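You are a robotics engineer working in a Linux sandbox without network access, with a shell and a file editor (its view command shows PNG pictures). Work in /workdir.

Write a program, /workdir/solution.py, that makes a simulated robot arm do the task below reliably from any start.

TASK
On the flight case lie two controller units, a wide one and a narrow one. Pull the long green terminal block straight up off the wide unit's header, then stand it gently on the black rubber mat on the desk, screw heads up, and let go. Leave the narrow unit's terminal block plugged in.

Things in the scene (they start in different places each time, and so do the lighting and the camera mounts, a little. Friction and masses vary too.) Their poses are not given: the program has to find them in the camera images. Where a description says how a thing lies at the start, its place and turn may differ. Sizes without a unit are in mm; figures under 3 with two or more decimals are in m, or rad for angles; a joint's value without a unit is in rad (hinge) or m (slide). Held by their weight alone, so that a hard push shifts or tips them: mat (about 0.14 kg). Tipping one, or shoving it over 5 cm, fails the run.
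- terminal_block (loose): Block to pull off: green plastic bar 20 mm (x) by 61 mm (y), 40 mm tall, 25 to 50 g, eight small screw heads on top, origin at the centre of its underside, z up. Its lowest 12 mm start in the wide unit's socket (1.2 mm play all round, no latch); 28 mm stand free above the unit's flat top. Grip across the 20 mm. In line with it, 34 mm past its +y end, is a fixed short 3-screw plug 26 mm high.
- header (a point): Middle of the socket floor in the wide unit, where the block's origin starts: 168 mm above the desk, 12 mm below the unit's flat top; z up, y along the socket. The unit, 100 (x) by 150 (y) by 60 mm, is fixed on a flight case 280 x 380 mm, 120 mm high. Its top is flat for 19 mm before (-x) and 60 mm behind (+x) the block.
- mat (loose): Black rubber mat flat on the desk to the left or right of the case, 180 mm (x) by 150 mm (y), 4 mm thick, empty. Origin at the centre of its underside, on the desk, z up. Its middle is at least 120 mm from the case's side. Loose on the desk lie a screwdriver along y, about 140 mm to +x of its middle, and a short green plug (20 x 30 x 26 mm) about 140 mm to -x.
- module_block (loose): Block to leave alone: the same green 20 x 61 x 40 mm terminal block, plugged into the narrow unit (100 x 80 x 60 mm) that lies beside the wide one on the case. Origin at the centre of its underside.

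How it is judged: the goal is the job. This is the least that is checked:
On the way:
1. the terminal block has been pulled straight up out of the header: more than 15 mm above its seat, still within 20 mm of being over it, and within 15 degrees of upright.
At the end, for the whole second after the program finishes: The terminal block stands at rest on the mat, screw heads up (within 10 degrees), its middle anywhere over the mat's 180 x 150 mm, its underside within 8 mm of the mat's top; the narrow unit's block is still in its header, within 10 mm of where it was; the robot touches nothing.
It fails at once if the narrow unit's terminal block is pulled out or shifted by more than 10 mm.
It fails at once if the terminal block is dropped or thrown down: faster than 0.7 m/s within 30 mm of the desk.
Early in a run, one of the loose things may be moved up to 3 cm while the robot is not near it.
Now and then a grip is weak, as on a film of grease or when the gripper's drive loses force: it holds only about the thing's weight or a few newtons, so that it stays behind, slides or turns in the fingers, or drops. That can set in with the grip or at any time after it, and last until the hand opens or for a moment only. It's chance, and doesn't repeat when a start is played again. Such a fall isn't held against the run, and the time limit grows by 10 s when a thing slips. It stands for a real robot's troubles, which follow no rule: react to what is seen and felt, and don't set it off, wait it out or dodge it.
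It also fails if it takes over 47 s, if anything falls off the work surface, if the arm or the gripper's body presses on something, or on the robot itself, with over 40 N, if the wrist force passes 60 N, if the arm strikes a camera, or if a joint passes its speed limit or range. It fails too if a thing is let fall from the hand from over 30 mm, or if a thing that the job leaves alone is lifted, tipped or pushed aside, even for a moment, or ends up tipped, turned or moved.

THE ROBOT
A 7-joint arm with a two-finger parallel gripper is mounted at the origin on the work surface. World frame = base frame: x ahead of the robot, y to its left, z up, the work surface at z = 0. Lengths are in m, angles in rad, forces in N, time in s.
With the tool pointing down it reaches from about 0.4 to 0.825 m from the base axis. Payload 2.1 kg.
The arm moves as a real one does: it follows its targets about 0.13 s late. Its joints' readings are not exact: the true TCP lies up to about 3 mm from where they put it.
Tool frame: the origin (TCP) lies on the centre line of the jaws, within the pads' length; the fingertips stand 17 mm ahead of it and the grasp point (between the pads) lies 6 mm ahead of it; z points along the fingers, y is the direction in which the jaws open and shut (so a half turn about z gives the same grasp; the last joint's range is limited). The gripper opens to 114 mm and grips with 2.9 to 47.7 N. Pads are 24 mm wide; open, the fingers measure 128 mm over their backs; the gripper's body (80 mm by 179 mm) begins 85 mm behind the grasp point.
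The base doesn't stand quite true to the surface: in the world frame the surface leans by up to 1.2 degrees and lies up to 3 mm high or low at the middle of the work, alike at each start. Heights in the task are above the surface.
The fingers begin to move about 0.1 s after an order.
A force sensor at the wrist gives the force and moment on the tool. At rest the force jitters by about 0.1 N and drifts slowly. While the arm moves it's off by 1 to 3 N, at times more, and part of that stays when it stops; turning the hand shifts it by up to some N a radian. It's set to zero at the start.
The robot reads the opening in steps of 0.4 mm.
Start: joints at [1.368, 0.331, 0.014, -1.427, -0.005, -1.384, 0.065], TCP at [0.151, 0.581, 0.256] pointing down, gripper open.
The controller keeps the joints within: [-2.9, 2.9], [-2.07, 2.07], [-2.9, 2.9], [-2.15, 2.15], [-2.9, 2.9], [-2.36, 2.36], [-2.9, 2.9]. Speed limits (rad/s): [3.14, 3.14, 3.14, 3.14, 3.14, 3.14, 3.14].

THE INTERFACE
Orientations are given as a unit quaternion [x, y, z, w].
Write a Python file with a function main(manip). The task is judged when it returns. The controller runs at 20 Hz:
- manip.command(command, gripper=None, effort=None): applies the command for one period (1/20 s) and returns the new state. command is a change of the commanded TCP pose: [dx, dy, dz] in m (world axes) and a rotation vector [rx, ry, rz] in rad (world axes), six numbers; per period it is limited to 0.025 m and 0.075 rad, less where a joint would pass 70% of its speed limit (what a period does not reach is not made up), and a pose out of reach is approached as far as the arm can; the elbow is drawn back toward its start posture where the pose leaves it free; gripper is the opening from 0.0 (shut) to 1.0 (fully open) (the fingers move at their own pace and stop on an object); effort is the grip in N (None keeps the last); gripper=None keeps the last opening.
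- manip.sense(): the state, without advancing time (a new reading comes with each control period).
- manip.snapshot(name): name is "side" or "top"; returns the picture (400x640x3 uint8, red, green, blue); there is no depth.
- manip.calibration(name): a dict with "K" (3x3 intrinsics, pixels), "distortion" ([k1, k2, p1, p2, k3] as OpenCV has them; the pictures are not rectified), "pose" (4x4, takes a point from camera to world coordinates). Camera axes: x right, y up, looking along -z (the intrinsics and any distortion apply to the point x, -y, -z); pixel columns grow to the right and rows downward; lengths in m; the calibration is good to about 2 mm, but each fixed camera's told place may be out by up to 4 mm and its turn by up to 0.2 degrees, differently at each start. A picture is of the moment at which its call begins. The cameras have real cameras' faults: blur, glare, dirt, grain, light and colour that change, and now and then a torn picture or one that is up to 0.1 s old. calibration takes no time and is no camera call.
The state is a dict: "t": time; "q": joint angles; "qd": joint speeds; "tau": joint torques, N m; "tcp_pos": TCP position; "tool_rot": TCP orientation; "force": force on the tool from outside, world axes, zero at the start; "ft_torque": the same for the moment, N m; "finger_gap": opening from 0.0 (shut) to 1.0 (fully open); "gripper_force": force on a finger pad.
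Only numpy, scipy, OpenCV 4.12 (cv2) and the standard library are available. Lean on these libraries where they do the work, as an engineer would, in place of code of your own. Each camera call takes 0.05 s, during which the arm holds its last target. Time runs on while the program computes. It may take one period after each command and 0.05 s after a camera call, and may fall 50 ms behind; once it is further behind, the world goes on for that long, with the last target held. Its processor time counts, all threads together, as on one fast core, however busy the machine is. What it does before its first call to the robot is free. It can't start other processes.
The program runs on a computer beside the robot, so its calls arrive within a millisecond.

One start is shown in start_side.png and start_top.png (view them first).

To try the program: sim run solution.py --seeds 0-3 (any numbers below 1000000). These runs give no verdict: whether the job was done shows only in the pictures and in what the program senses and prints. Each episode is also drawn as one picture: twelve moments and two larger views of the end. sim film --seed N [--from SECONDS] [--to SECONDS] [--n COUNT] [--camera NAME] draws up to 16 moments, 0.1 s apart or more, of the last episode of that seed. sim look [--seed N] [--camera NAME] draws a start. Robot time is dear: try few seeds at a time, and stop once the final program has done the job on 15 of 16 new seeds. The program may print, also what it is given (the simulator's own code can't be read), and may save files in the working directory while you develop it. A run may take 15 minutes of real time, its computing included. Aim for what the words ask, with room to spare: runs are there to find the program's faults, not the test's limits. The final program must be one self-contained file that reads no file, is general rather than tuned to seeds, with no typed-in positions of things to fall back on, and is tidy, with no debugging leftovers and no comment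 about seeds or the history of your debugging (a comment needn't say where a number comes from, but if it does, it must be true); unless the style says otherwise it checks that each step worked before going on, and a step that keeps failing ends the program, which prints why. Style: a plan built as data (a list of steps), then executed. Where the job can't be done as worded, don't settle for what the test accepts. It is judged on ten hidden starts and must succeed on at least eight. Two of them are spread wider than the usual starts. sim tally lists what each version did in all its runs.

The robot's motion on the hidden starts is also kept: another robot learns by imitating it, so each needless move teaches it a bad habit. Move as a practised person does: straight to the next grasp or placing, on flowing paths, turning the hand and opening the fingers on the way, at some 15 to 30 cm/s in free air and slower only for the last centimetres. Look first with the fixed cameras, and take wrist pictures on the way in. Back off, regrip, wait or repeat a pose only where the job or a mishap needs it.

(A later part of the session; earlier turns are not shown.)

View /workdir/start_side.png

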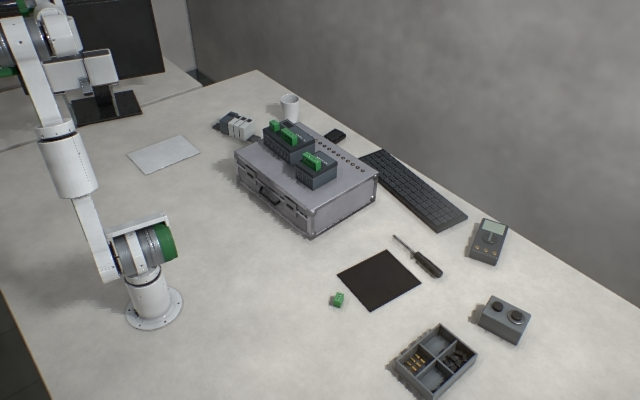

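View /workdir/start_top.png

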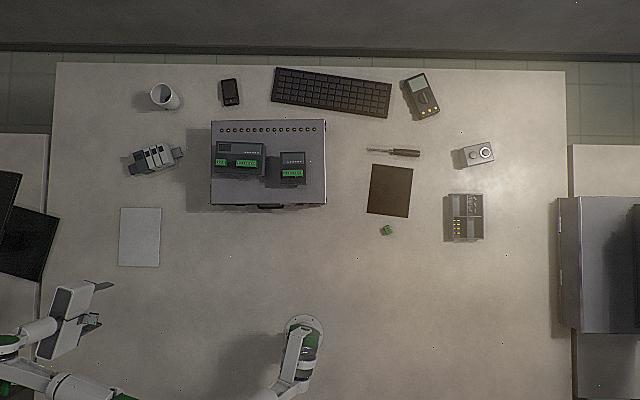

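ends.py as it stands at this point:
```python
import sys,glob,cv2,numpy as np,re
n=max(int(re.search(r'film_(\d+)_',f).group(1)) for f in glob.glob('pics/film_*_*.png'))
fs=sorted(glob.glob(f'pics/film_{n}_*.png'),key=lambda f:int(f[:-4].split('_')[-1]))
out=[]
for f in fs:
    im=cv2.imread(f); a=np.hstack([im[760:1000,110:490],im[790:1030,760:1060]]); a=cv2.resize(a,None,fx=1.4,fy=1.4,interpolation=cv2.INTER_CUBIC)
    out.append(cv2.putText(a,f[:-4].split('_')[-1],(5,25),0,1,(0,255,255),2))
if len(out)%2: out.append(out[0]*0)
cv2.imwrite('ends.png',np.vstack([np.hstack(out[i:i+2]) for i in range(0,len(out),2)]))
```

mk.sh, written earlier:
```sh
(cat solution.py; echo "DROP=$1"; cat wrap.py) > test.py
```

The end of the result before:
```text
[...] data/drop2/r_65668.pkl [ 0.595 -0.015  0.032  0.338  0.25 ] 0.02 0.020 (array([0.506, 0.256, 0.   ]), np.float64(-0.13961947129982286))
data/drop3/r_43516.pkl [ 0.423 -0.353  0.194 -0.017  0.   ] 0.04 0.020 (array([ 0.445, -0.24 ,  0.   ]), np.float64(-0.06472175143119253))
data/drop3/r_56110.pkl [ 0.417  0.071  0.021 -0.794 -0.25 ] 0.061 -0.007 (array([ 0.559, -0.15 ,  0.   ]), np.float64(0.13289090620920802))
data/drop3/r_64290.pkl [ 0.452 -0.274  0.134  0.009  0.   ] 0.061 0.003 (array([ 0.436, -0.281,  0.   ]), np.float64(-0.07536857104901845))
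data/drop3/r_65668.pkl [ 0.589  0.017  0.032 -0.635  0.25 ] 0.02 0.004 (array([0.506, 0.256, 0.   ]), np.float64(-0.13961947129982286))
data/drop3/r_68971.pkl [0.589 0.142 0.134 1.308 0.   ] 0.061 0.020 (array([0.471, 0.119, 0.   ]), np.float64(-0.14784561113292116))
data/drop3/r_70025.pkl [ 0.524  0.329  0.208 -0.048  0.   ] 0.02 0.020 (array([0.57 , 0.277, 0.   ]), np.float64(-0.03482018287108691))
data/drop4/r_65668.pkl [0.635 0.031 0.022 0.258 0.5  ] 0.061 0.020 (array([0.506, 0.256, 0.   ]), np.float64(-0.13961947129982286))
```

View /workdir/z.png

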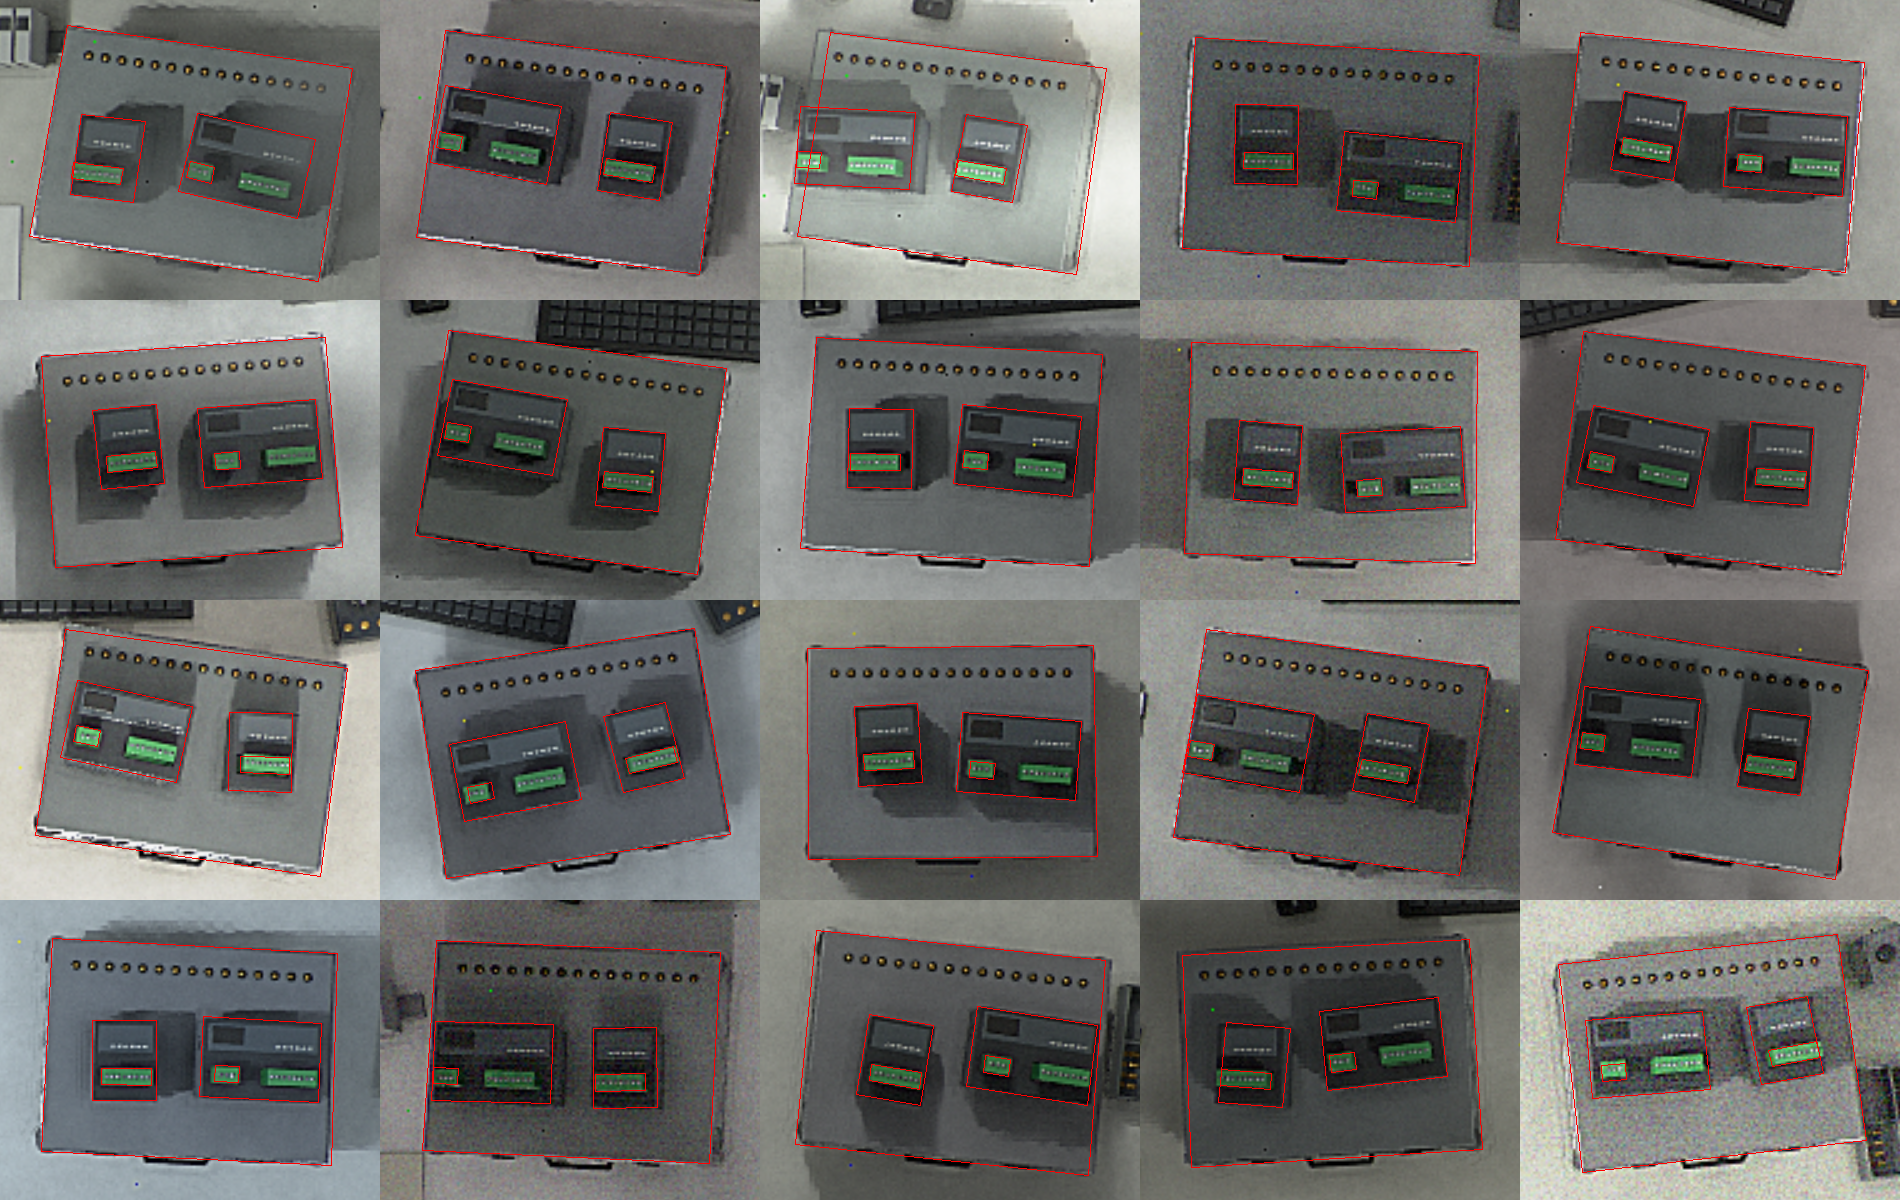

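```bash
cd /workdir; cat solution.py | sed -n 1,330p; awk 'length>120' solution.py; python3 -m pyflakes solution.py
```

```bash
cd /workdir; sh mk.sh "(10,50,0)"; sim run test.py --seeds 0,15,16,17 | grep -v -e printed -e drawn; python3 ends.py
```

View /workdir/ends.png

```text
"""Pull the long terminal block off the wide unit and stand it on the rubber mat.

The fixed cameras locate the block and the mat, a list of steps is built from that, and the
steps are executed and checked one by one. After a mishap the block is located anew and a new
list is built from how it lies.

Positions are in the desk frame (z = 0 on the desk). A hand pose is [x, y, z, yaw, lean]: the
grasp point, the heading of the jaw axis, and the hand's turn about that axis away from
pointing down.
"""
from collections import Counter, namedtuple

import cv2
import numpy as np
from scipy.optimize import least_squares
from scipy.spatial.transform import Rotation
from scipy.special import expit

cv2.setNumThreads(1)

# The things
BLOCK = np.array([0.020, 0.061, 0.040])
STANDING, FLAT, ON_END = BLOCK, BLOCK[[2, 1, 0]], BLOCK[[0, 2, 1]]
PLUG = np.array([0.020, 0.030, 0.026])
PLUG_OFFSET = BLOCK[1] / 2 + 0.034 + PLUG[1] / 2
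MAT = np.array([0.180, 0.150, 0.004])
CASE = np.array([0.280, 0.380, 0.120])
WIDE_UNIT = np.array([0.100, 0.150, 0.060])
NARROW_UNIT = np.array([0.100, 0.080, 0.060])
WIDE_UNIT_OFFSET = np.array([0.0205, 0.032, 0.0])
CASE_TOP = CASE[2]
SOCKET_FLOOR = 0.168
UNIT_TOP = 0.180

# The robot
PERIOD = 0.05
START_TCP = np.array([0.151, 0.581, 0.256])
TCP_TO_GRASP = 0.006
GRASP_TO_TIP = 0.011
PAD_WIDTH = 0.024
FULL_OPENING = 0.114
INNER_RADIUS = 0.45
MID_REACH = 0.55
SHOULDER = np.array([0.0, 0.0, 0.214])
GRASP_TO_WRIST = 0.329
WRIST_REACH = (0.455, 0.90)
WRIST_TWIST = np.radians(155)
LEANING_WRIST_TWIST = np.radians(110)
# How the base stands on the desk, measured by touching with the fingertips.
DESK_ORIGIN = np.array([0.0, 0.0, -0.0076])
DESK_AXES = Rotation.from_rotvec([0.0114, -0.0122, 0.0]).as_matrix()

# The motion
SPEED = 0.28
ACCELERATION = 0.6
CORNER_ACCELERATION = 1.0
POSE_METRIC = np.array([1, 1, 1, 0.25, 0.3])
TRAVEL_HEIGHT = 0.276
MAT_WORK_HEIGHT = 0.12
LEAN_TO_CASE = np.radians(30)
JAW_MARGIN = 0.028
EMPTY_GAP = 0.016
OVERTRAVEL = 0.008
LIGHT_GRIP = 3.0
FIRM_GRIP = 25.0
TOUCH_FORCE = 3.0
BLOCKED_FORCE = 15.0
MAX_FAILURES = 4
MAX_PLANS = 14

UP = np.array([0.0, 0.0, 1.0])
RISE = np.array([0.0, 0.0, 1.0, 0.0, 0.0])
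CORNERS = np.array([[x, y, z] for x in (-.5, .5) for y in (-.5, .5) for z in (0, 1)])
HAND_DOWN = np.array([[0.0, 1.0, 0.0], [1.0, 0.0, 0.0], [0.0, 0.0, -1.0]])


class StepFailed(Exception):
    """A step's check did not hold; the message says why."""


class WeakGrip(StepFailed):
    """The grip gave way before the block had left its place."""


class LeftBehind(StepFailed):
    """The fingers slid off the block while still over the header."""


def turn(yaw, lean=0.0):
    return Rotation.from_euler("xz", [lean, yaw]).as_matrix()


def wrap_half_turn(angle):
    return (angle + np.pi / 2) % np.pi - np.pi / 2


def box(size, base, yaw):
    """Corners of a box that stands with the middle of its underside at `base`."""
    return base + (CORNERS * size) @ turn(yaw).T


# ---------------------------------------------------------------- vision

GREEN_LEVELS = (0.12, 0.06, 0.03)  # the lower ones see through glare and smudges

Patch = namedtuple("Patch", "centre yaw width length")
Resting = namedtuple("Resting", "base yaw size heads")


class View:
    """Three frames of one camera, reduced to maps of brightness and greenness."""

    def __init__(self, calibration, frames):
        self.K = np.asarray(calibration["K"], float)
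        self.distortion = np.asarray(calibration["distortion"], float)
        pose = np.asarray(calibration["pose"], float)
        self.axes = DESK_AXES.T @ pose[:3, :3] * [1, -1, -1]
        self.origin = DESK_AXES.T @ (pose[:3, 3] - DESK_ORIGIN)
        a, b, c = frames
        median = np.maximum(np.minimum(a, b), np.minimum(np.maximum(a, b), c)).astype(np.float32)
        desk_colour = np.median(median[100:300:4, 100:540:4].reshape(-1, 3), axis=0) + 1
        red, green, blue = (channel / level for channel, level in zip(cv2.split(median), desk_colour))
        self.grey = (red + green + blue) / 3
        self.green = (green - (red + blue) / 2) / (green + 0.15)
        self.ignored = np.zeros(self.green.shape, bool)

    def project(self, points):
        local = (np.reshape(points, (-1, 3)) - self.origin) @ self.axes
        return cv2.projectPoints(local, np.zeros(3), np.zeros(3), self.K, self.distortion)[0][:, 0]

    def on_plane(self, pixels, z):
        pixels = np.reshape(pixels, (-1, 1, 2)).astype(float)
        flat = cv2.undistortPoints(pixels, self.K, self.distortion)[:, 0]
        rays = np.c_[flat, np.ones(len(flat))] @ self.axes.T
        return self.origin + rays * (z - self.origin[2]) / rays[:, 2:]

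    def patches(self, mask, z, min_pixels):
        """Rectangles matching the mask's blobs on the plane at height z, with y along their length."""
        _, labels, stats, _ = cv2.connectedComponentsWithStats(mask.astype(np.uint8))
        for label in np.flatnonzero((stats[:, 4] >= min_pixels) & (stats[:, 4] < 6000)):
            left, top, width, height, _ = stats[label]
            rows, columns = np.nonzero(labels[top:top + height, left:left + width] == label)
            points = self.on_plane(np.c_[columns + left, rows + top], z)
            variances, axes = np.linalg.eigh(np.cov(points[:, :2].T))
            yaw = wrap_half_turn(np.arctan2(axes[1, 0], axes[0, 0]))
            yield Patch(points.mean(0), yaw, *np.sqrt(12 * np.abs(variances)))

    def green_mask(self, level):
        """Pixels greener than their surroundings by `level`, less the fringes of greener ones."""
        green = cv2.GaussianBlur(self.green, (0, 0), 1.0)
        coarse = cv2.medianBlur(cv2.resize(green, None, fx=1 / 8, fy=1 / 8, interpolation=cv2.INTER_NEAREST), 5)
        green -= np.clip(cv2.resize(coarse, green.shape[::-1]), -0.05, 0.05)
        mask = (green > np.maximum(level, 0.35 * cv2.dilate(green, np.ones((7, 7))))) & ~self.ignored
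        return cv2.morphologyEx(mask.astype(np.uint8), cv2.MORPH_CLOSE, np.ones((3, 3)))

    def silhouette(self, corners, pixels):
        """How much of each pixel a convex body covers, with slightly blurred edges."""
        outline = self.project(corners)
        outline = outline[cv2.convexHull(outline.astype(np.float32), returnPoints=False)[:, 0]]
        edges = np.roll(outline, -1, axis=0) - outline
        inward = edges[:, ::-1] * [-1, 1] / np.linalg.norm(edges, axis=1, keepdims=True)
        depth = (inward @ pixels.T - np.sum(inward * outline, axis=1, keepdims=True)).min(0)
        return expit(depth / 0.45)

    def fit(self, bodies, guess):
        """Match green `bodies(x, y, yaw)` to the picture; returns the pose and a score up to 1."""
        outline = self.project(np.vstack(bodies(*guess)))
        limit = np.array(self.green.shape[::-1])
        low = np.clip(outline.min(0) - 7, 0, limit - 2).astype(int)
        high = np.clip(outline.max(0) + 8, low + 2, limit).astype(int)
        pixels = np.mgrid[low[0]:high[0], low[1]:high[1]].reshape(2, -1).T
        pixels = pixels[~self.ignored[pixels[:, 1], pixels[:, 0]]]
        if len(pixels) < 50:
            return guess, 0.0
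        green = self.green[pixels[:, 1], pixels[:, 0]].astype(float)
        green = (green - green.mean()) / (np.sqrt(len(green)) * max(green.std(), 0.02))
        reach = np.array([0.018, 0.018, 0.6])

        def misfit(shift):
            cover = np.max([self.silhouette(body, pixels) for body in bodies(*guess + shift * reach)], axis=0)
            cover -= cover.mean()
            return green - cover * max(cover @ green, 0) / (cover @ cover + 1e-9)

        result = least_squares(misfit, np.zeros(3), bounds=(-1, 1), max_nfev=12, ftol=1e-3)
        return guess + result.x * reach, green @ green - 2 * result.cost


def fit_both(top, side, bodies, guess):
    """The top camera's fit, averaged with the side camera's where that one sees well."""
    pose, score = top.fit(bodies, np.asarray(guess, float))
    side_pose, side_score = side.fit(bodies, pose)
    if side_score > 0.7:
        pose = np.r_[0.6 * pose[:2] + 0.4 * side_pose[:2], pose[2]]
    return pose, score, side_score


def resting_body(size, floor):
    return lambda x, y, yaw: [box(size, [x, y, floor], yaw)]


def seated_bodies(x, y, yaw):
    """What shows of the plugged-in block, and the short plug in line with it."""
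    base = np.array([x, y, UNIT_TOP])
    free_part = BLOCK - UP * (UNIT_TOP - SOCKET_FLOOR)
    return [box(free_part, base, yaw), box(PLUG, base + turn(yaw)[:, 1] * PLUG_OFFSET, yaw)]


def bars_and_plugs(top, level):
    """The green patches at the units' height that have the size of a block, and of a short plug."""
    patches = list(top.patches(top.green_mask(level), SOCKET_FLOOR + BLOCK[2], 20))
    return ([p for p in patches if 0.050 < p.length < 0.085 and p.width < 0.036],
            [p for p in patches if 0.020 < p.length < 0.050])


def find_seated_block(top, side):
    """[x, y, yaw] of the long block that has the short plug past its +y end, or None."""
    for level in GREEN_LEVELS:
        bars, plugs = bars_and_plugs(top, level)
        for bar in bars:
            for plug in plugs:
                across, along, _ = (plug.centre - bar.centre) @ turn(bar.yaw)
                if abs(across) < 0.015 and abs(along - PLUG_OFFSET) < 0.012:
                    guess = [*bar.centre[:2], bar.yaw - np.arctan2(across, along)]
                    pose, score, side_score = fit_both(top, side, seated_bodies, guess)
                    if score + side_score > 0.5:
                        return pose
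    return None


def ignore_known(view, first_view, seat):
    """Blank out what was green in the first picture, except for the block itself."""
    known = cv2.dilate(first_view.green_mask(GREEN_LEVELS[1]), np.ones((3, 3)))
    outline = first_view.project(seated_bodies(*seat)[0]).round().astype(np.int32)
    own = cv2.fillConvexPoly(np.zeros_like(known), cv2.convexHull(outline), 1)
    view.ignored = known > cv2.dilate(own, np.ones((9, 9)))


def row_on_top(top, base, yaw, size):
    """Where across the block's upper face a row of screws or wire holes runs, or None."""
    (x, y, yaw), _ = top.fit(resting_body(size, base[2]), np.r_[base[:2], yaw])
    half = round(size[0] / 2 * 1000) + 1
    across, along = np.meshgrid(np.arange(-half, half + 1) / 1000, np.linspace(-0.024, 0.024, 25))
    points = np.stack([across, along, np.full_like(across, size[2])], axis=-1) @ turn(yaw).T + [x, y, base[2]]
    pixels = top.project(points).reshape(*across.shape, 2).astype(np.float32)
    profile = cv2.remap(top.green, pixels, None, cv2.INTER_LINEAR).mean(0)
    dip = np.minimum(profile[:-10], profile[10:]) - profile[5:-5]
    return across[0, 5 + dip.argmax()] if dip.max() > 0.3 * profile.max() else None


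def heads_direction(top, base, yaw, size):
    """Which way a loose block's screw heads face; where that cannot be seen, the likelier way."""
    across, along, _ = turn(yaw).T
    if size is ON_END:
        return along
    row = row_on_top(top, base, yaw, size)
    if size is STANDING:
        return -UP if row is None else UP
    # The wire holes lie near the screws, on the side that faced the robot.
    return -across if row is None else across * np.sign(row)


def ways_to_rest(top, side, patch):
    """(score, base, yaw, size) of each way in which a resting block could make this patch."""
    for floor in (MAT[2], CASE_TOP, UNIT_TOP):
        centre = top.on_plane(top.project(patch.centre), floor + BLOCK[0])[0]
        for size, quarter in ((STANDING, 0), (FLAT, 0), (ON_END, 0), (ON_END, np.pi / 2)):
            guess = [*centre[:2], patch.yaw + quarter]
            pose, score, side_score = fit_both(top, side, resting_body(size, floor), guess)
            # What the side camera cannot see lies on the desk, behind the case.
            score += max(side_score, 0.25 if floor < CASE_TOP else 0)
            yield score, np.r_[pose[:2], floor], wrap_half_turn(pose[2]), size


def find_loose_block(top, side, near):
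    """How the block rests on the desk, the case or a unit, not far from `near`, or None."""
    def distance(patch):
        return np.linalg.norm(patch.centre[:2] - near[:2])

    ways = []
    for level in GREEN_LEVELS:
        patches = [p for p in top.patches(top.green_mask(level), CASE_TOP, 40) if p.length < 0.1 and distance(p) < 0.45]
        for patch in sorted(patches, key=distance)[:2]:
            ways += ways_to_rest(top, side, patch)
        if any(way[0] > 1.1 for way in ways):
            break
    score, *way = max(ways, key=lambda way: way[0], default=[0])
    return Resting(*way, heads_direction(top, *way)) if score > 0.6 else None


def find_case(top, base, yaw):
    """The base and yaw, near the given ones, at which the case's lid best follows the picture's edges."""
    pitch, slack = 0.003, 14
    half = (CASE[:2] / 2 / pitch).round().astype(int)
    rows, columns = 2 * (half + slack) + 1
    frame = np.float32([[0, 0], [columns - 1, 0], [0, rows - 1], [columns - 1, rows - 1]])
    corners = np.c_[(frame[:, ::-1] - half - slack) * pitch, np.full(4, CASE_TOP)]
    ends, sides = np.zeros((2, *(2 * half + 1)), np.float32)
    ends[[0, -1]], sides[:, [0, -1]] = 1, 1
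    found = []
    for angle in yaw + np.linspace(-0.12, 0.12, 13):
        warp = cv2.getPerspectiveTransform(top.project(base + corners @ turn(angle).T).astype(np.float32), frame)
        lid = cv2.GaussianBlur(cv2.warpPerspective(top.grey, warp, (columns, rows)), (0, 0), 0.8)
        match = sum(cv2.matchTemplate(np.sqrt(np.abs(slope)), outline, cv2.TM_CCORR)
                    for slope, outline in zip(np.gradient(lid), (ends, sides)))
        shift = (np.array(np.unravel_index(match.argmax(), match.shape)) - slack) * pitch
        found.append((match.max(), base + turn(angle) @ np.r_[shift, 0], angle))
    return max(found, key=lambda candidate: candidate[0])[1:]


def find_obstacles(top, seat):
    """(size, base, yaw) of the units, of what is plugged into them, and of the case."""
    base, yaw = np.r_[seat[:2], CASE_TOP], seat[2]
    wide = base + turn(yaw) @ WIDE_UNIT_OFFSET
    obstacles = [(WIDE_UNIT, wide, yaw), (PLUG, base + turn(yaw) @ [0, PLUG_OFFSET, WIDE_UNIT[2]], yaw)]
    bars = (bar for level in GREEN_LEVELS for bar in bars_and_plugs(top, level)[0])
    bar = next((bar for bar in bars if 0.05 < np.linalg.norm(bar.centre[:2] - seat[:2]) < 0.3), None)
    if bar is not None:
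        narrow = np.r_[bar.centre[:2], CASE_TOP] + turn(bar.yaw)[:, 0] * WIDE_UNIT_OFFSET[0]
        case = find_case(top, 0.6 * wide + 0.4 * narrow - UP * CASE_TOP, (yaw + bar.yaw) / 2)
        obstacles += [(BLOCK, bar.centre - UP * BLOCK[2], bar.yaw), (NARROW_UNIT, narrow, bar.yaw), (CASE, *case)]
    return obstacles


def find_mat(views, near, within):
    """The middle of the mat's top, from the first view with a dark rectangle of its size, or None."""
    for view in views:
        grey = cv2.medianBlur(view.grey, 3)
        desk = cv2.morphologyEx(grey, cv2.MORPH_CLOSE, np.ones((71, 71)))
        best, least_error = None, 0.025
        for level in (0.3, 0.45, 0.6, 0.75, 0.85):
```

```text
seed 0: ran (32.86 s, 0.41 s of it while the program computed)
  peaks (forces smoothed over 0.04 s; joint_speed as a share of its limit): {'wrist_N': 5.46, 'joint_speed': 0.35}
    injected drop at step 32 [ 0.499 -0.079  0.259]
    Step 'carry the block and set it down' failed: the block slipped out of the fingers.
      t 7.7 block [ 0.688 -0.022  0.004] -1.4427416881625323 [0.02  0.061 0.04 ] [-0. -0. -1.] mat [ 0.511 -0.128  0.004]
          [ 0.688 -0.022  0.032  0.128  0.   ] 0.061 [ 0.02  -0.025  0.028 -0.226  0.   ]
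          [ 0.533 -0.145  0.024 -0.226 -0.524] 0.061 [ 0.02  -0.025  0.018 -0.226  1.047]
          [ 0.533 -0.145  0.023 -0.226 -0.524] 0.061 [ 0.018 -0.033  0.028 -0.226  1.047]
    The terminal block stands on the mat.
    key 65668 t 31.6 maxF [ 3.   3.4 11.6] minGF 0.0 |q|max [1.37 0.81 0.46 1.84 0.78 1.61 2.43] light steps 23
seed 15: ran (30.03 s, 0.73 s of it while the program computed)
  peaks (forces smoothed over 0.04 s; joint_speed as a share of its limit): {'wrist_N': 9.41, 'joint_speed': 0.29}
    injected drop at step 24 [0.605 0.033 0.284]
    Step 'carry the block and set it down' failed: the block slipped out of the fingers.
      t 7.5 block [ 0.563 -0.241  0.004] -0.28292031988123223 [0.04  0.061 0.02 ] [ 0.96  -0.279 -0.   ] mat [ 0.596 -0.353  0.004]
          [ 0.563 -0.241  0.018 -0.283  0.   ] 0.04 [-0.02  -0.025  0.014 -1.738  0.   ]
          [ 0.575 -0.386  0.023 -3.309 -1.047] 0.061 [-0.019 -0.016  0.028 -3.309  0.524]
    Step 'carry the block and set it down' failed: the grip gave way.
    The terminal block stands on the mat.
    key 51306 t 28.7 maxF [ 3.8  4.9 10.7] minGF 0.0 |q|max [1.37 1.18 0.38 1.66 0.59 2.06 1.79] light steps 20
seed 16: ran (27.5 s, 0.65 s of it while the program computed)
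  peaks (forces smoothed over 0.04 s; joint_speed as a share of its limit): {'wrist_N': 5.88, 'joint_speed': 0.41}
    injected drop at step 36 [ 0.455 -0.019  0.282]
    Step 'carry the block and set it down' failed: the block slipped out of the fingers.
      t 9.1 block [0.495 0.069 0.004] -0.3650860982585502 [0.02  0.04  0.061] [0.357 0.934 0.   ] mat [0.481 0.254 0.004]
          [ 0.495  0.069  0.053 -0.365  0.   ] 0.02 [0.02  0.025 0.049 0.035 0.   ]
          [ 0.501  0.287  0.034  0.035 -1.047] 0.02 [0.02  0.025 0.028 0.035 0.524]
    The terminal block stands on the mat.
    key 78143 t 26.1 maxF [3.4 2.9 6.6] minGF 0.0 |q|max [1.37 0.99 0.55 1.93 0.72 1.75 2.31] light steps 18
seed 17: ran (35.88 s, 0.42 s of it while the program computed)
  peaks (forces smoothed over 0.04 s; joint_speed as a share of its limit): {'wrist_N': 5.75, 'joint_speed': 0.52}
    injected drop at step 42 [ 0.52  -0.293  0.172]
    Step 'carry the block and set it down' failed: the block slipped out of the fingers.
      t 9.4 block [ 0.58  -0.164  0.004] -0.3301802423277138 [0.02  0.061 0.04 ] [-0. -0. -1.] mat [ 0.52  -0.292  0.004]
          [ 0.58  -0.164  0.032 -0.33   0.   ] 0.02 [ 0.02  -0.025  0.028 -1.657  0.   ]
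          [ 0.54  -0.309  0.024 -3.228  0.524] 0.061 [ 0.02  -0.025  0.018 -3.228 -1.047]
          [ 0.54  -0.309  0.023 -3.228  0.524] 0.061 [ 0.019 -0.033  0.028 -3.228 -1.047]
    The terminal block stands on the mat.
    key 44366 t 34.6 maxF [5.6 3.9 6.4] minGF 0.0 |q|max [1.37 1.05 0.56 1.82 0.61 1.91 2.03] light steps 27
4 run
```

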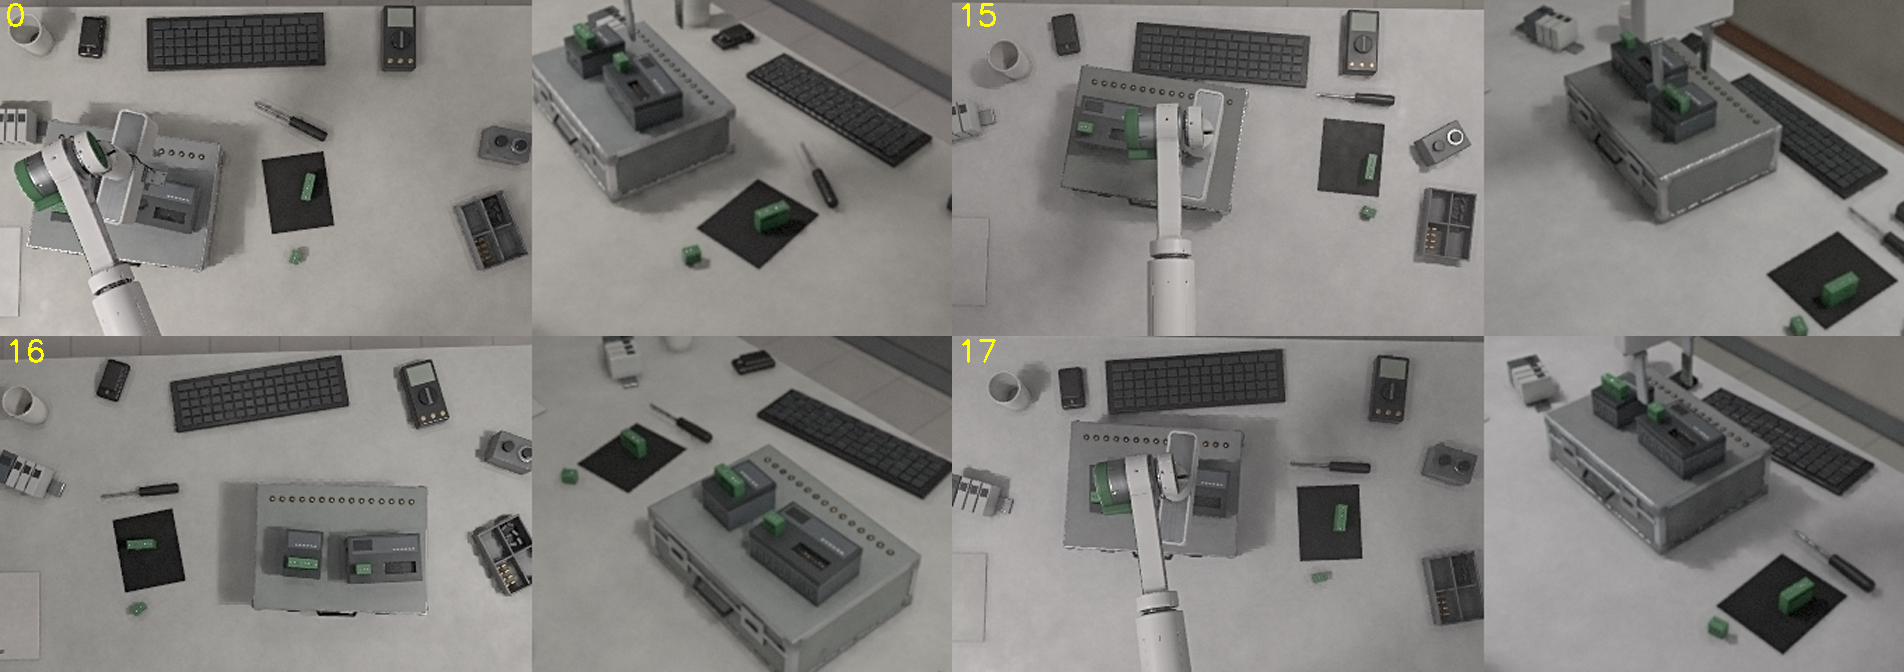

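```bash
cd /workdir; python3 - <<'E'
h=open('solution.py').read()
def rep(a,b):
    global h
    assert a in h,a
    h=h.replace(a,b,1)
rep('''        bars, plugs = bars_and_plugs(top, level)
        for bar in bars:
            for plug in plugs:
                across, along, _ = (plug.centre - bar.centre) @ turn(bar.yaw)
                if abs(across) < 0.015 and abs(along - PLUG_OFFSET) < 0.012:
                    guess = [*bar.centre[:2], bar.yaw - np.arctan2(across, along)]
                    pose, score, side_score = fit_both(top, side, seated_bodies, guess)
                    if score + side_score > 0.5:
                        return pose
    return None
''','''        best, best_score = None, 0.5
        for bar, plug in product(*bars_and_plugs(top, level)):
            across, along, _ = (plug.centre - bar.centre) @ turn(bar.yaw)
            if abs(across) < 0.015 and abs(along - PLUG_OFFSET) < 0.012:
                guess = [*bar.centre[:2], bar.yaw - np.arctan2(across, along)]
                pose, score, side_score = fit_both(top, side, seated_bodies, guess)
                if score + side_score > best_score:
                    best, best_score = pose, score + side_score
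        if best is not None:
            return best
    return None
''')
rep("namedtuple\n\nimport cv2","namedtuple\nfrom itertools import product\n\nimport cv2")
for a,c in [("WIDE_UNIT_OFFSET = np.array([0.0205, 0.032, 0.0])","from its block to the unit's middle"),
("WRIST_REACH = (0.455, 0.90)","usable distances from the shoulder to the wrist"),
("WRIST_TWIST = np.radians(155)","usable turn of the last joint, each way"),
("POSE_METRIC = np.array([1, 1, 1, 0.25, 0.3])","metres of path per unit of each pose coordinate"),
("JAW_MARGIN = 0.028","how much wider than the block the hand opens"),
("OVERTRAVEL = 0.008","how far below the expected touchdown the hand may feel for the mat"),
('Resting = namedtuple("Resting", "base yaw size heads")',"heads: the direction the screw heads face")]:
    rep(a,a+"  # "+c)
rep('''        a, b, c = frames
''','''        # The median of the three frames removes a torn one and some of the grain.
        a, b, c = frames
''')
open('solution.py','w').write(h)
E
awk 'length>120' solution.py; sim run solution.py --seeds 1000-1007 | grep -v -e printed -e drawn; python3 ends.py
```

View /workdir/ends.png

```text
seed 1000: ran (12.44 s, 0.09 s of it while the program computed)
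  peaks (forces smoothed over 0.04 s; joint_speed as a share of its limit): {'wrist_N': 8.15, 'joint_speed': 0.25}
    The terminal block stands on the mat.
seed 1001: ran (10.37 s, 0.12 s of it while the program computed)
  peaks (forces smoothed over 0.04 s; joint_speed as a share of its limit): {'wrist_N': 12.9, 'joint_speed': 0.25}
    The terminal block stands on the mat.
seed 1002: ran (12.23 s, 0.08 s of it while the program computed)
  peaks (forces smoothed over 0.04 s; joint_speed as a share of its limit): {'wrist_N': 6.29, 'joint_speed': 0.23}
    The terminal block stands on the mat.
seed 1003: ran (9.86 s, 0.11 s of it while the program computed)
  peaks (forces smoothed over 0.04 s; joint_speed as a share of its limit): {'wrist_N': 12.24, 'joint_speed': 0.27}
    The terminal block stands on the mat.
seed 1004: ran (9.72 s, 0.07 s of it while the program computed)
  peaks (forces smoothed over 0.04 s; joint_speed as a share of its limit): {'wrist_N': 11.45, 'joint_speed': 0.26}
    The terminal block stands on the mat.
seed 1005: ran (10.17 s, 0.07 s of it while the program computed)
  peaks (forces smoothed over 0.04 s; joint_speed as a share of its limit): {'wrist_N': 10.33, 'joint_speed': 0.25}
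    The terminal block stands on the mat.
seed 1006: ran (12.02 s, 0.07 s of it while the program computed)
  peaks (forces smoothed over 0.04 s; joint_speed as a share of its limit): {'wrist_N': 7.73, 'joint_speed': 0.23}
    The terminal block stands on the mat.
seed 1007: ran (11.39 s, 0.09 s of it while the program computed)
  peaks (forces smoothed over 0.04 s; joint_speed as a share of its limit): {'wrist_N': 9.81, 'joint_speed': 0.23}
    Step 'carry the block and set it down' failed: the grip gave way.
    The terminal block stands on the mat.
8 run
```

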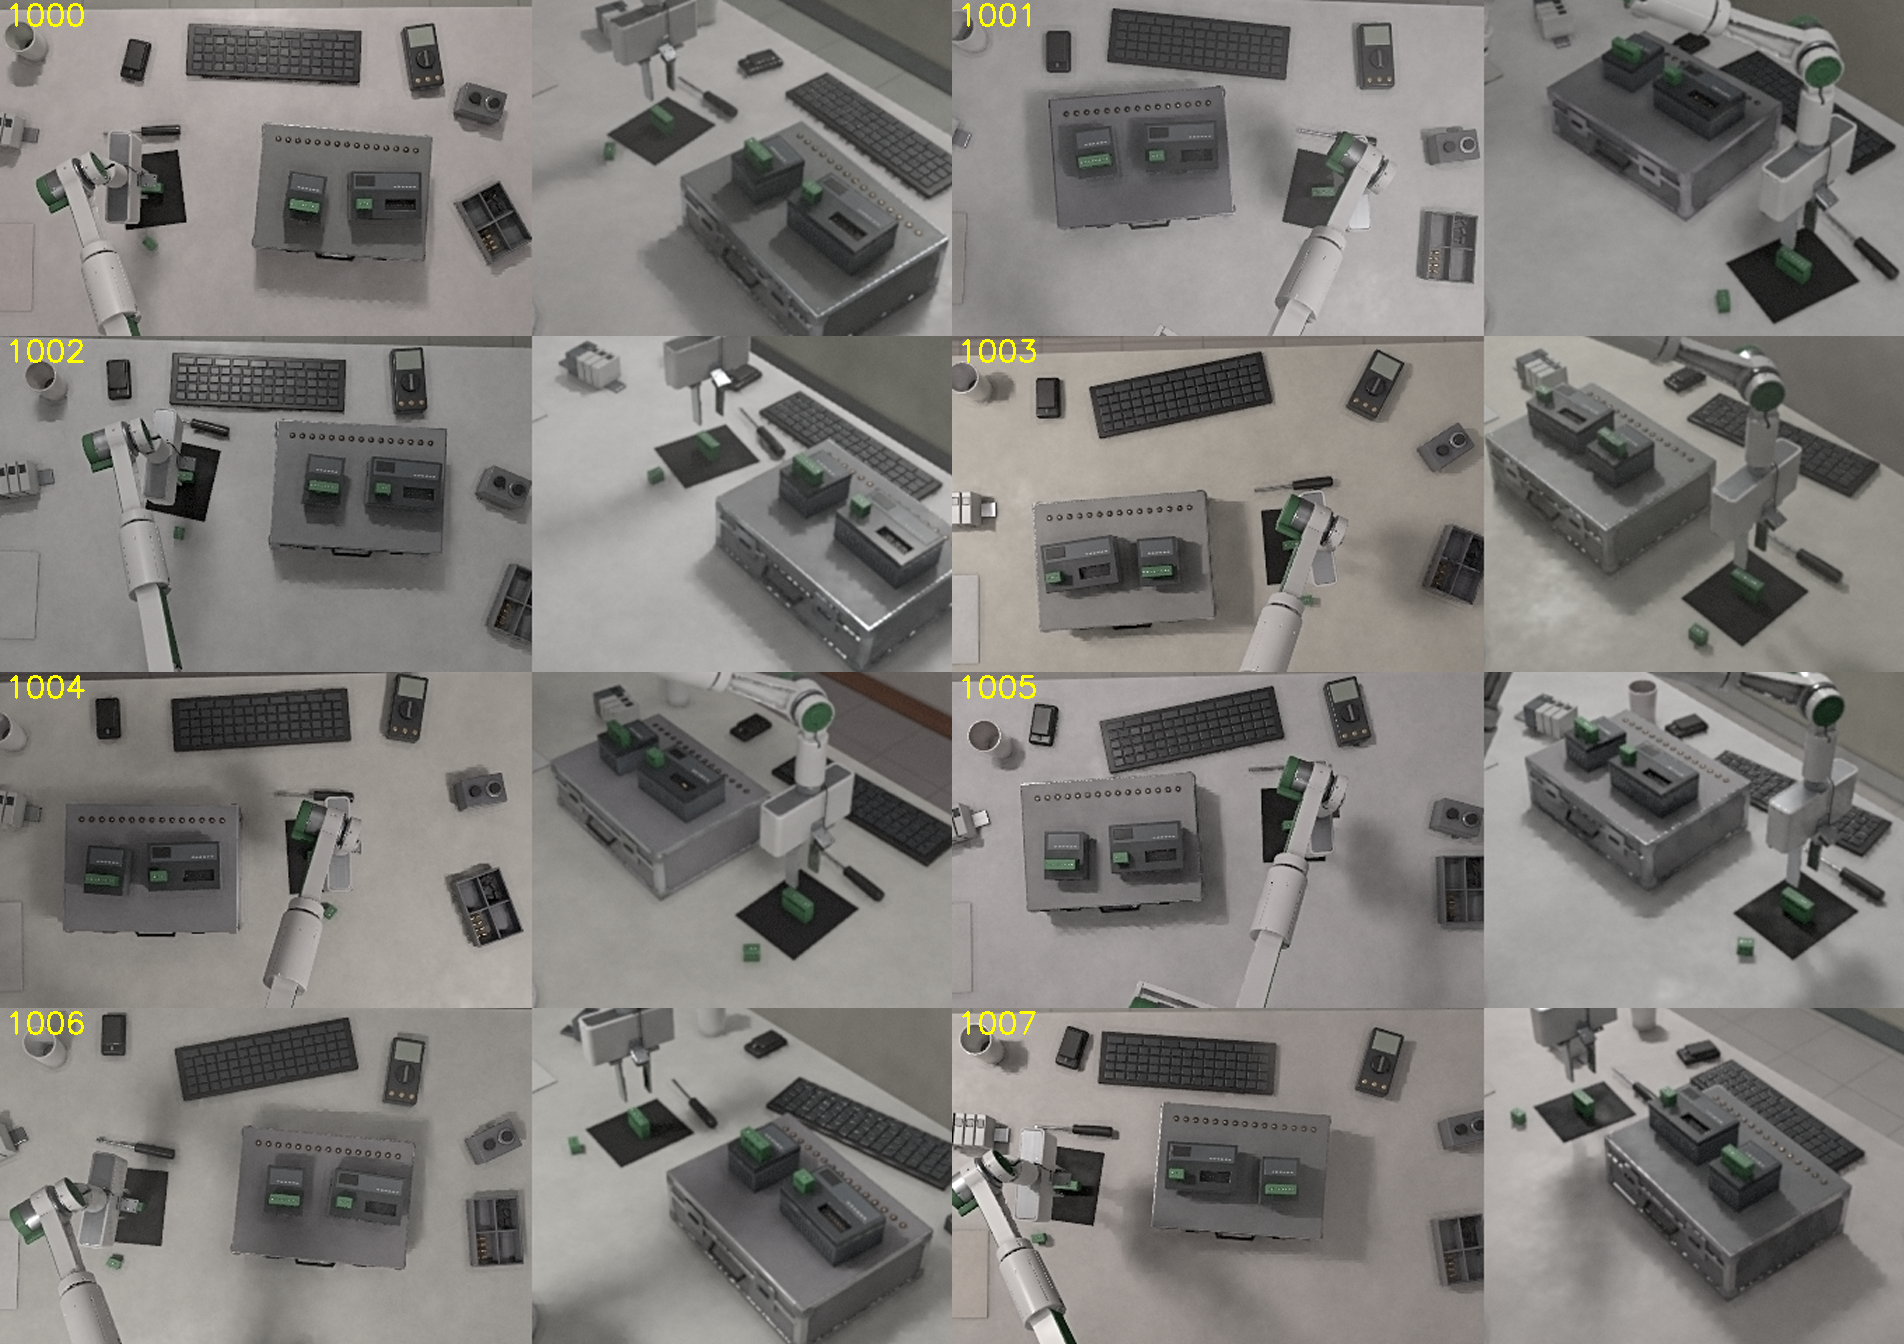

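```bash
cd /workdir; sim run solution.py --seeds 1008-1015 | grep -v -e printed -e drawn; python3 ends.py; sim tally
```

View /workdir/ends.png

```text
seed 1008: ran (11.9 s, 0.1 s of it while the program computed)
  peaks (forces smoothed over 0.04 s; joint_speed as a share of its limit): {'wrist_N': 9.09, 'joint_speed': 0.25}
    The terminal block stands on the mat.
seed 1009: ran (10.35 s, 0.1 s of it while the program computed)
  peaks (forces smoothed over 0.04 s; joint_speed as a share of its limit): {'wrist_N': 10.14, 'joint_speed': 0.21}
    The terminal block stands on the mat.
seed 1010: ran (12.14 s, 0.09 s of it while the program computed)
  peaks (forces smoothed over 0.04 s; joint_speed as a share of its limit): {'wrist_N': 7.04, 'joint_speed': 0.26}
    The terminal block stands on the mat.
seed 1011: ran (10.84 s, 0.09 s of it while the program computed)
  peaks (forces smoothed over 0.04 s; joint_speed as a share of its limit): {'wrist_N': 11.33, 'joint_speed': 0.24}
    The terminal block stands on the mat.
seed 1012: ran (10.44 s, 0.09 s of it while the program computed)
  peaks (forces smoothed over 0.04 s; joint_speed as a share of its limit): {'wrist_N': 9.51, 'joint_speed': 0.23}
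    The terminal block stands on the mat.
seed 1013: ran (10.23 s, 0.08 s of it while the program computed)
  peaks (forces smoothed over 0.04 s; joint_speed as a share of its limit): {'wrist_N': 11.79, 'joint_speed': 0.29}
    The terminal block stands on the mat.
seed 1014: ran (10.99 s, 0.09 s of it while the program computed)
  peaks (forces smoothed over 0.04 s; joint_speed as a share of its limit): {'wrist_N': 6.22, 'joint_speed': 0.28}
    The terminal block stands on the mat.
seed 1015: ran (11.65 s, 0.1 s of it while the program computed)
  peaks (forces smoothed over 0.04 s; joint_speed as a share of its limit): {'wrist_N': 5.35, 'joint_speed': 0.23}
    The terminal block stands on the mat.
8 run
version 1, probe.py: 20 runs, on seeds 0-19; peak wrist force 0 N, highest fall 0 mm, largest shift of a thing to be left alone 0 mm
version 2, try1.py: 2 runs, on seeds 0-1; peak wrist force 15 N, highest fall 0 mm, largest shift of a thing to be left alone 0 mm
version 3, cal.py: 5 runs, on seeds 2-6; peak wrist force 7 N, highest fall 0 mm, largest shift of a thing to be left alone 0 mm
version 4, test.py: 8 runs, on seeds 0-7; peak wrist force 13 N, highest fall 0 mm, largest shift of a thing to be left alone 0 mm
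version 5, test.py: 8 runs, on seeds 0-7; peak wrist force 6 N, highest fall 200 mm, largest shift of a thing to be left alone 1 mm
version 6, test.py: 4 runs, on seeds 0-3; peak wrist force 9 N, highest fall 183 mm, largest shift of a thing to be left alone 1 mm
version 7, test.py: 6 runs, on seeds 0-1,4-7; peak wrist force 19 N, highest fall 183 mm, largest shift of a thing to be left alone 1 mm
version 8, test.py: 4 runs, on seeds 0,8-10; peak wrist force 37 N, highest fall 204 mm, largest shift of a thing to be left alone 65 mm
version 9, test.py: 4 runs, on seeds 11-14; peak wrist force 12 N, highest fall 5 mm, largest shift of a thing to be left alone 0 mm
version 10, test.py: 4 runs, on seeds 0,15-17; peak wrist force 9 N, highest fall 178 mm, largest shift of a thing to be left alone 100 mm
version 11, solution.py as it stands: 16 runs, on seeds 1000-1015; peak wrist force 13 N, highest fall 0 mm, largest shift of a thing to be left alone 0 mm
```

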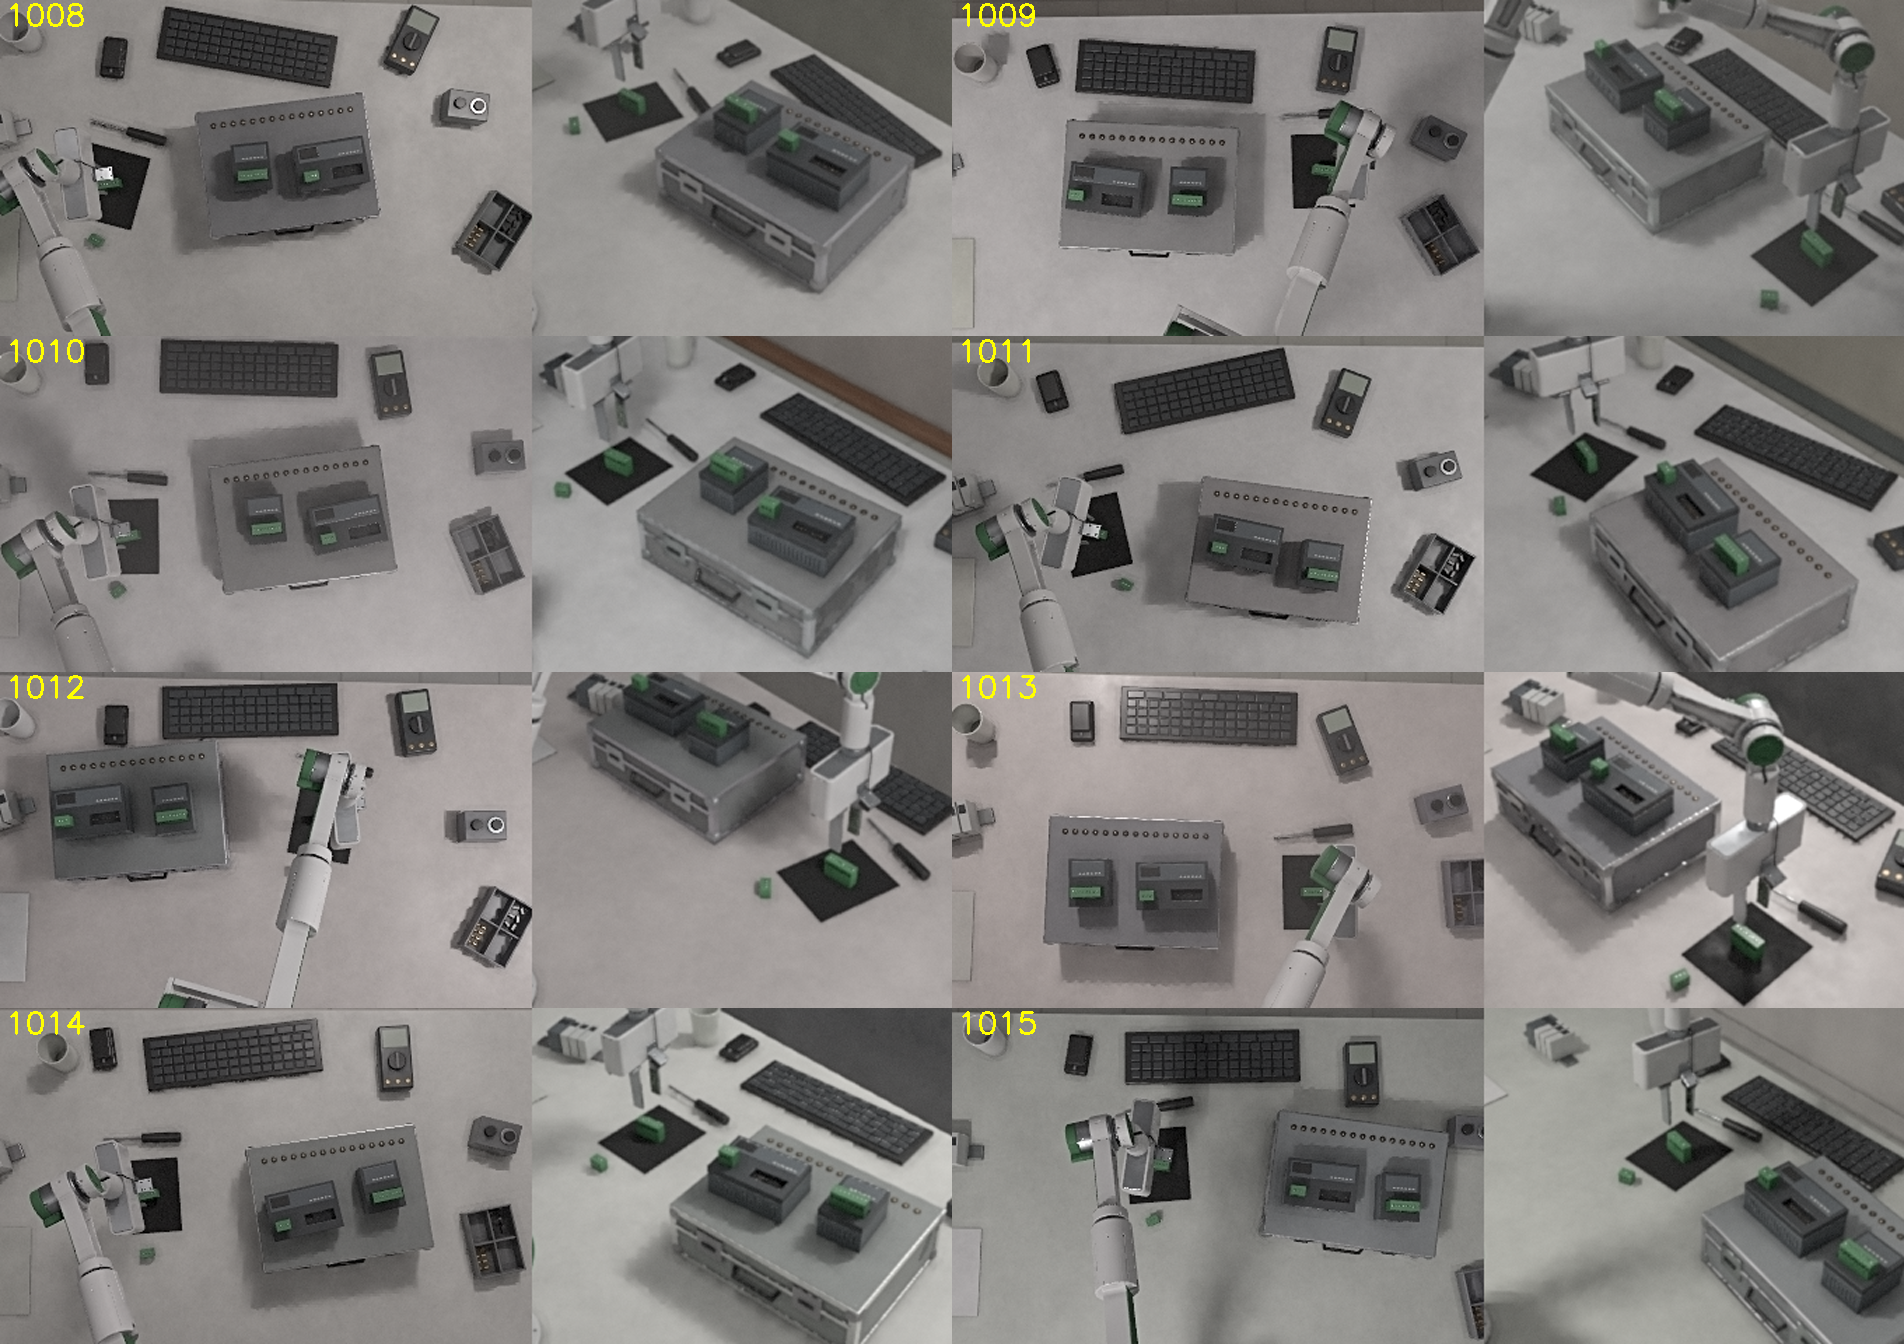

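```bash
cd /workdir; sim film --seed 0 --from 5.0 --to 6.5 --n 8 --camera side; rm -rf __pycache__; ls -t pics | head -1; cp pics/$(ls -t pics | head -1) z.png
```

View /workdir/z.png

```text
picture: /workdir/pics/part_0_0.png
part_0_0.png
```

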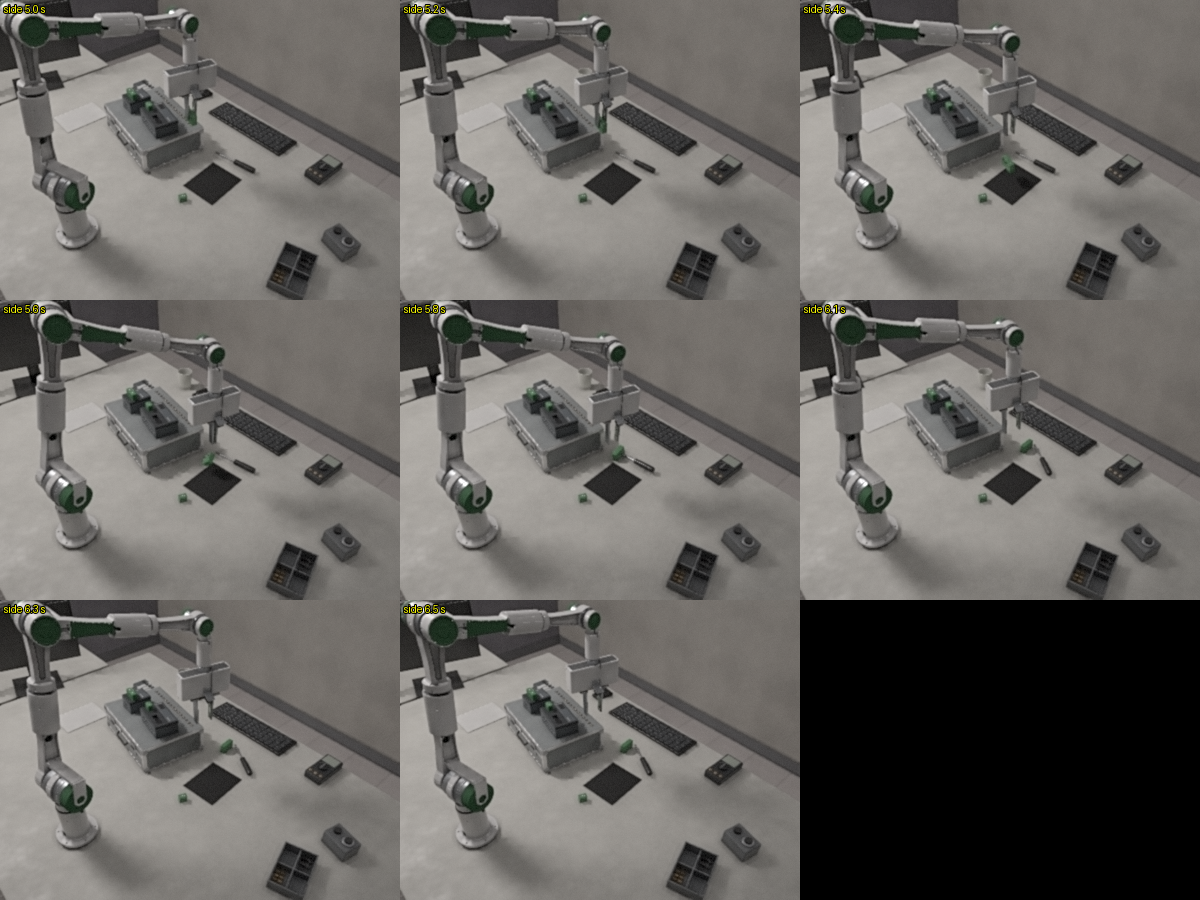

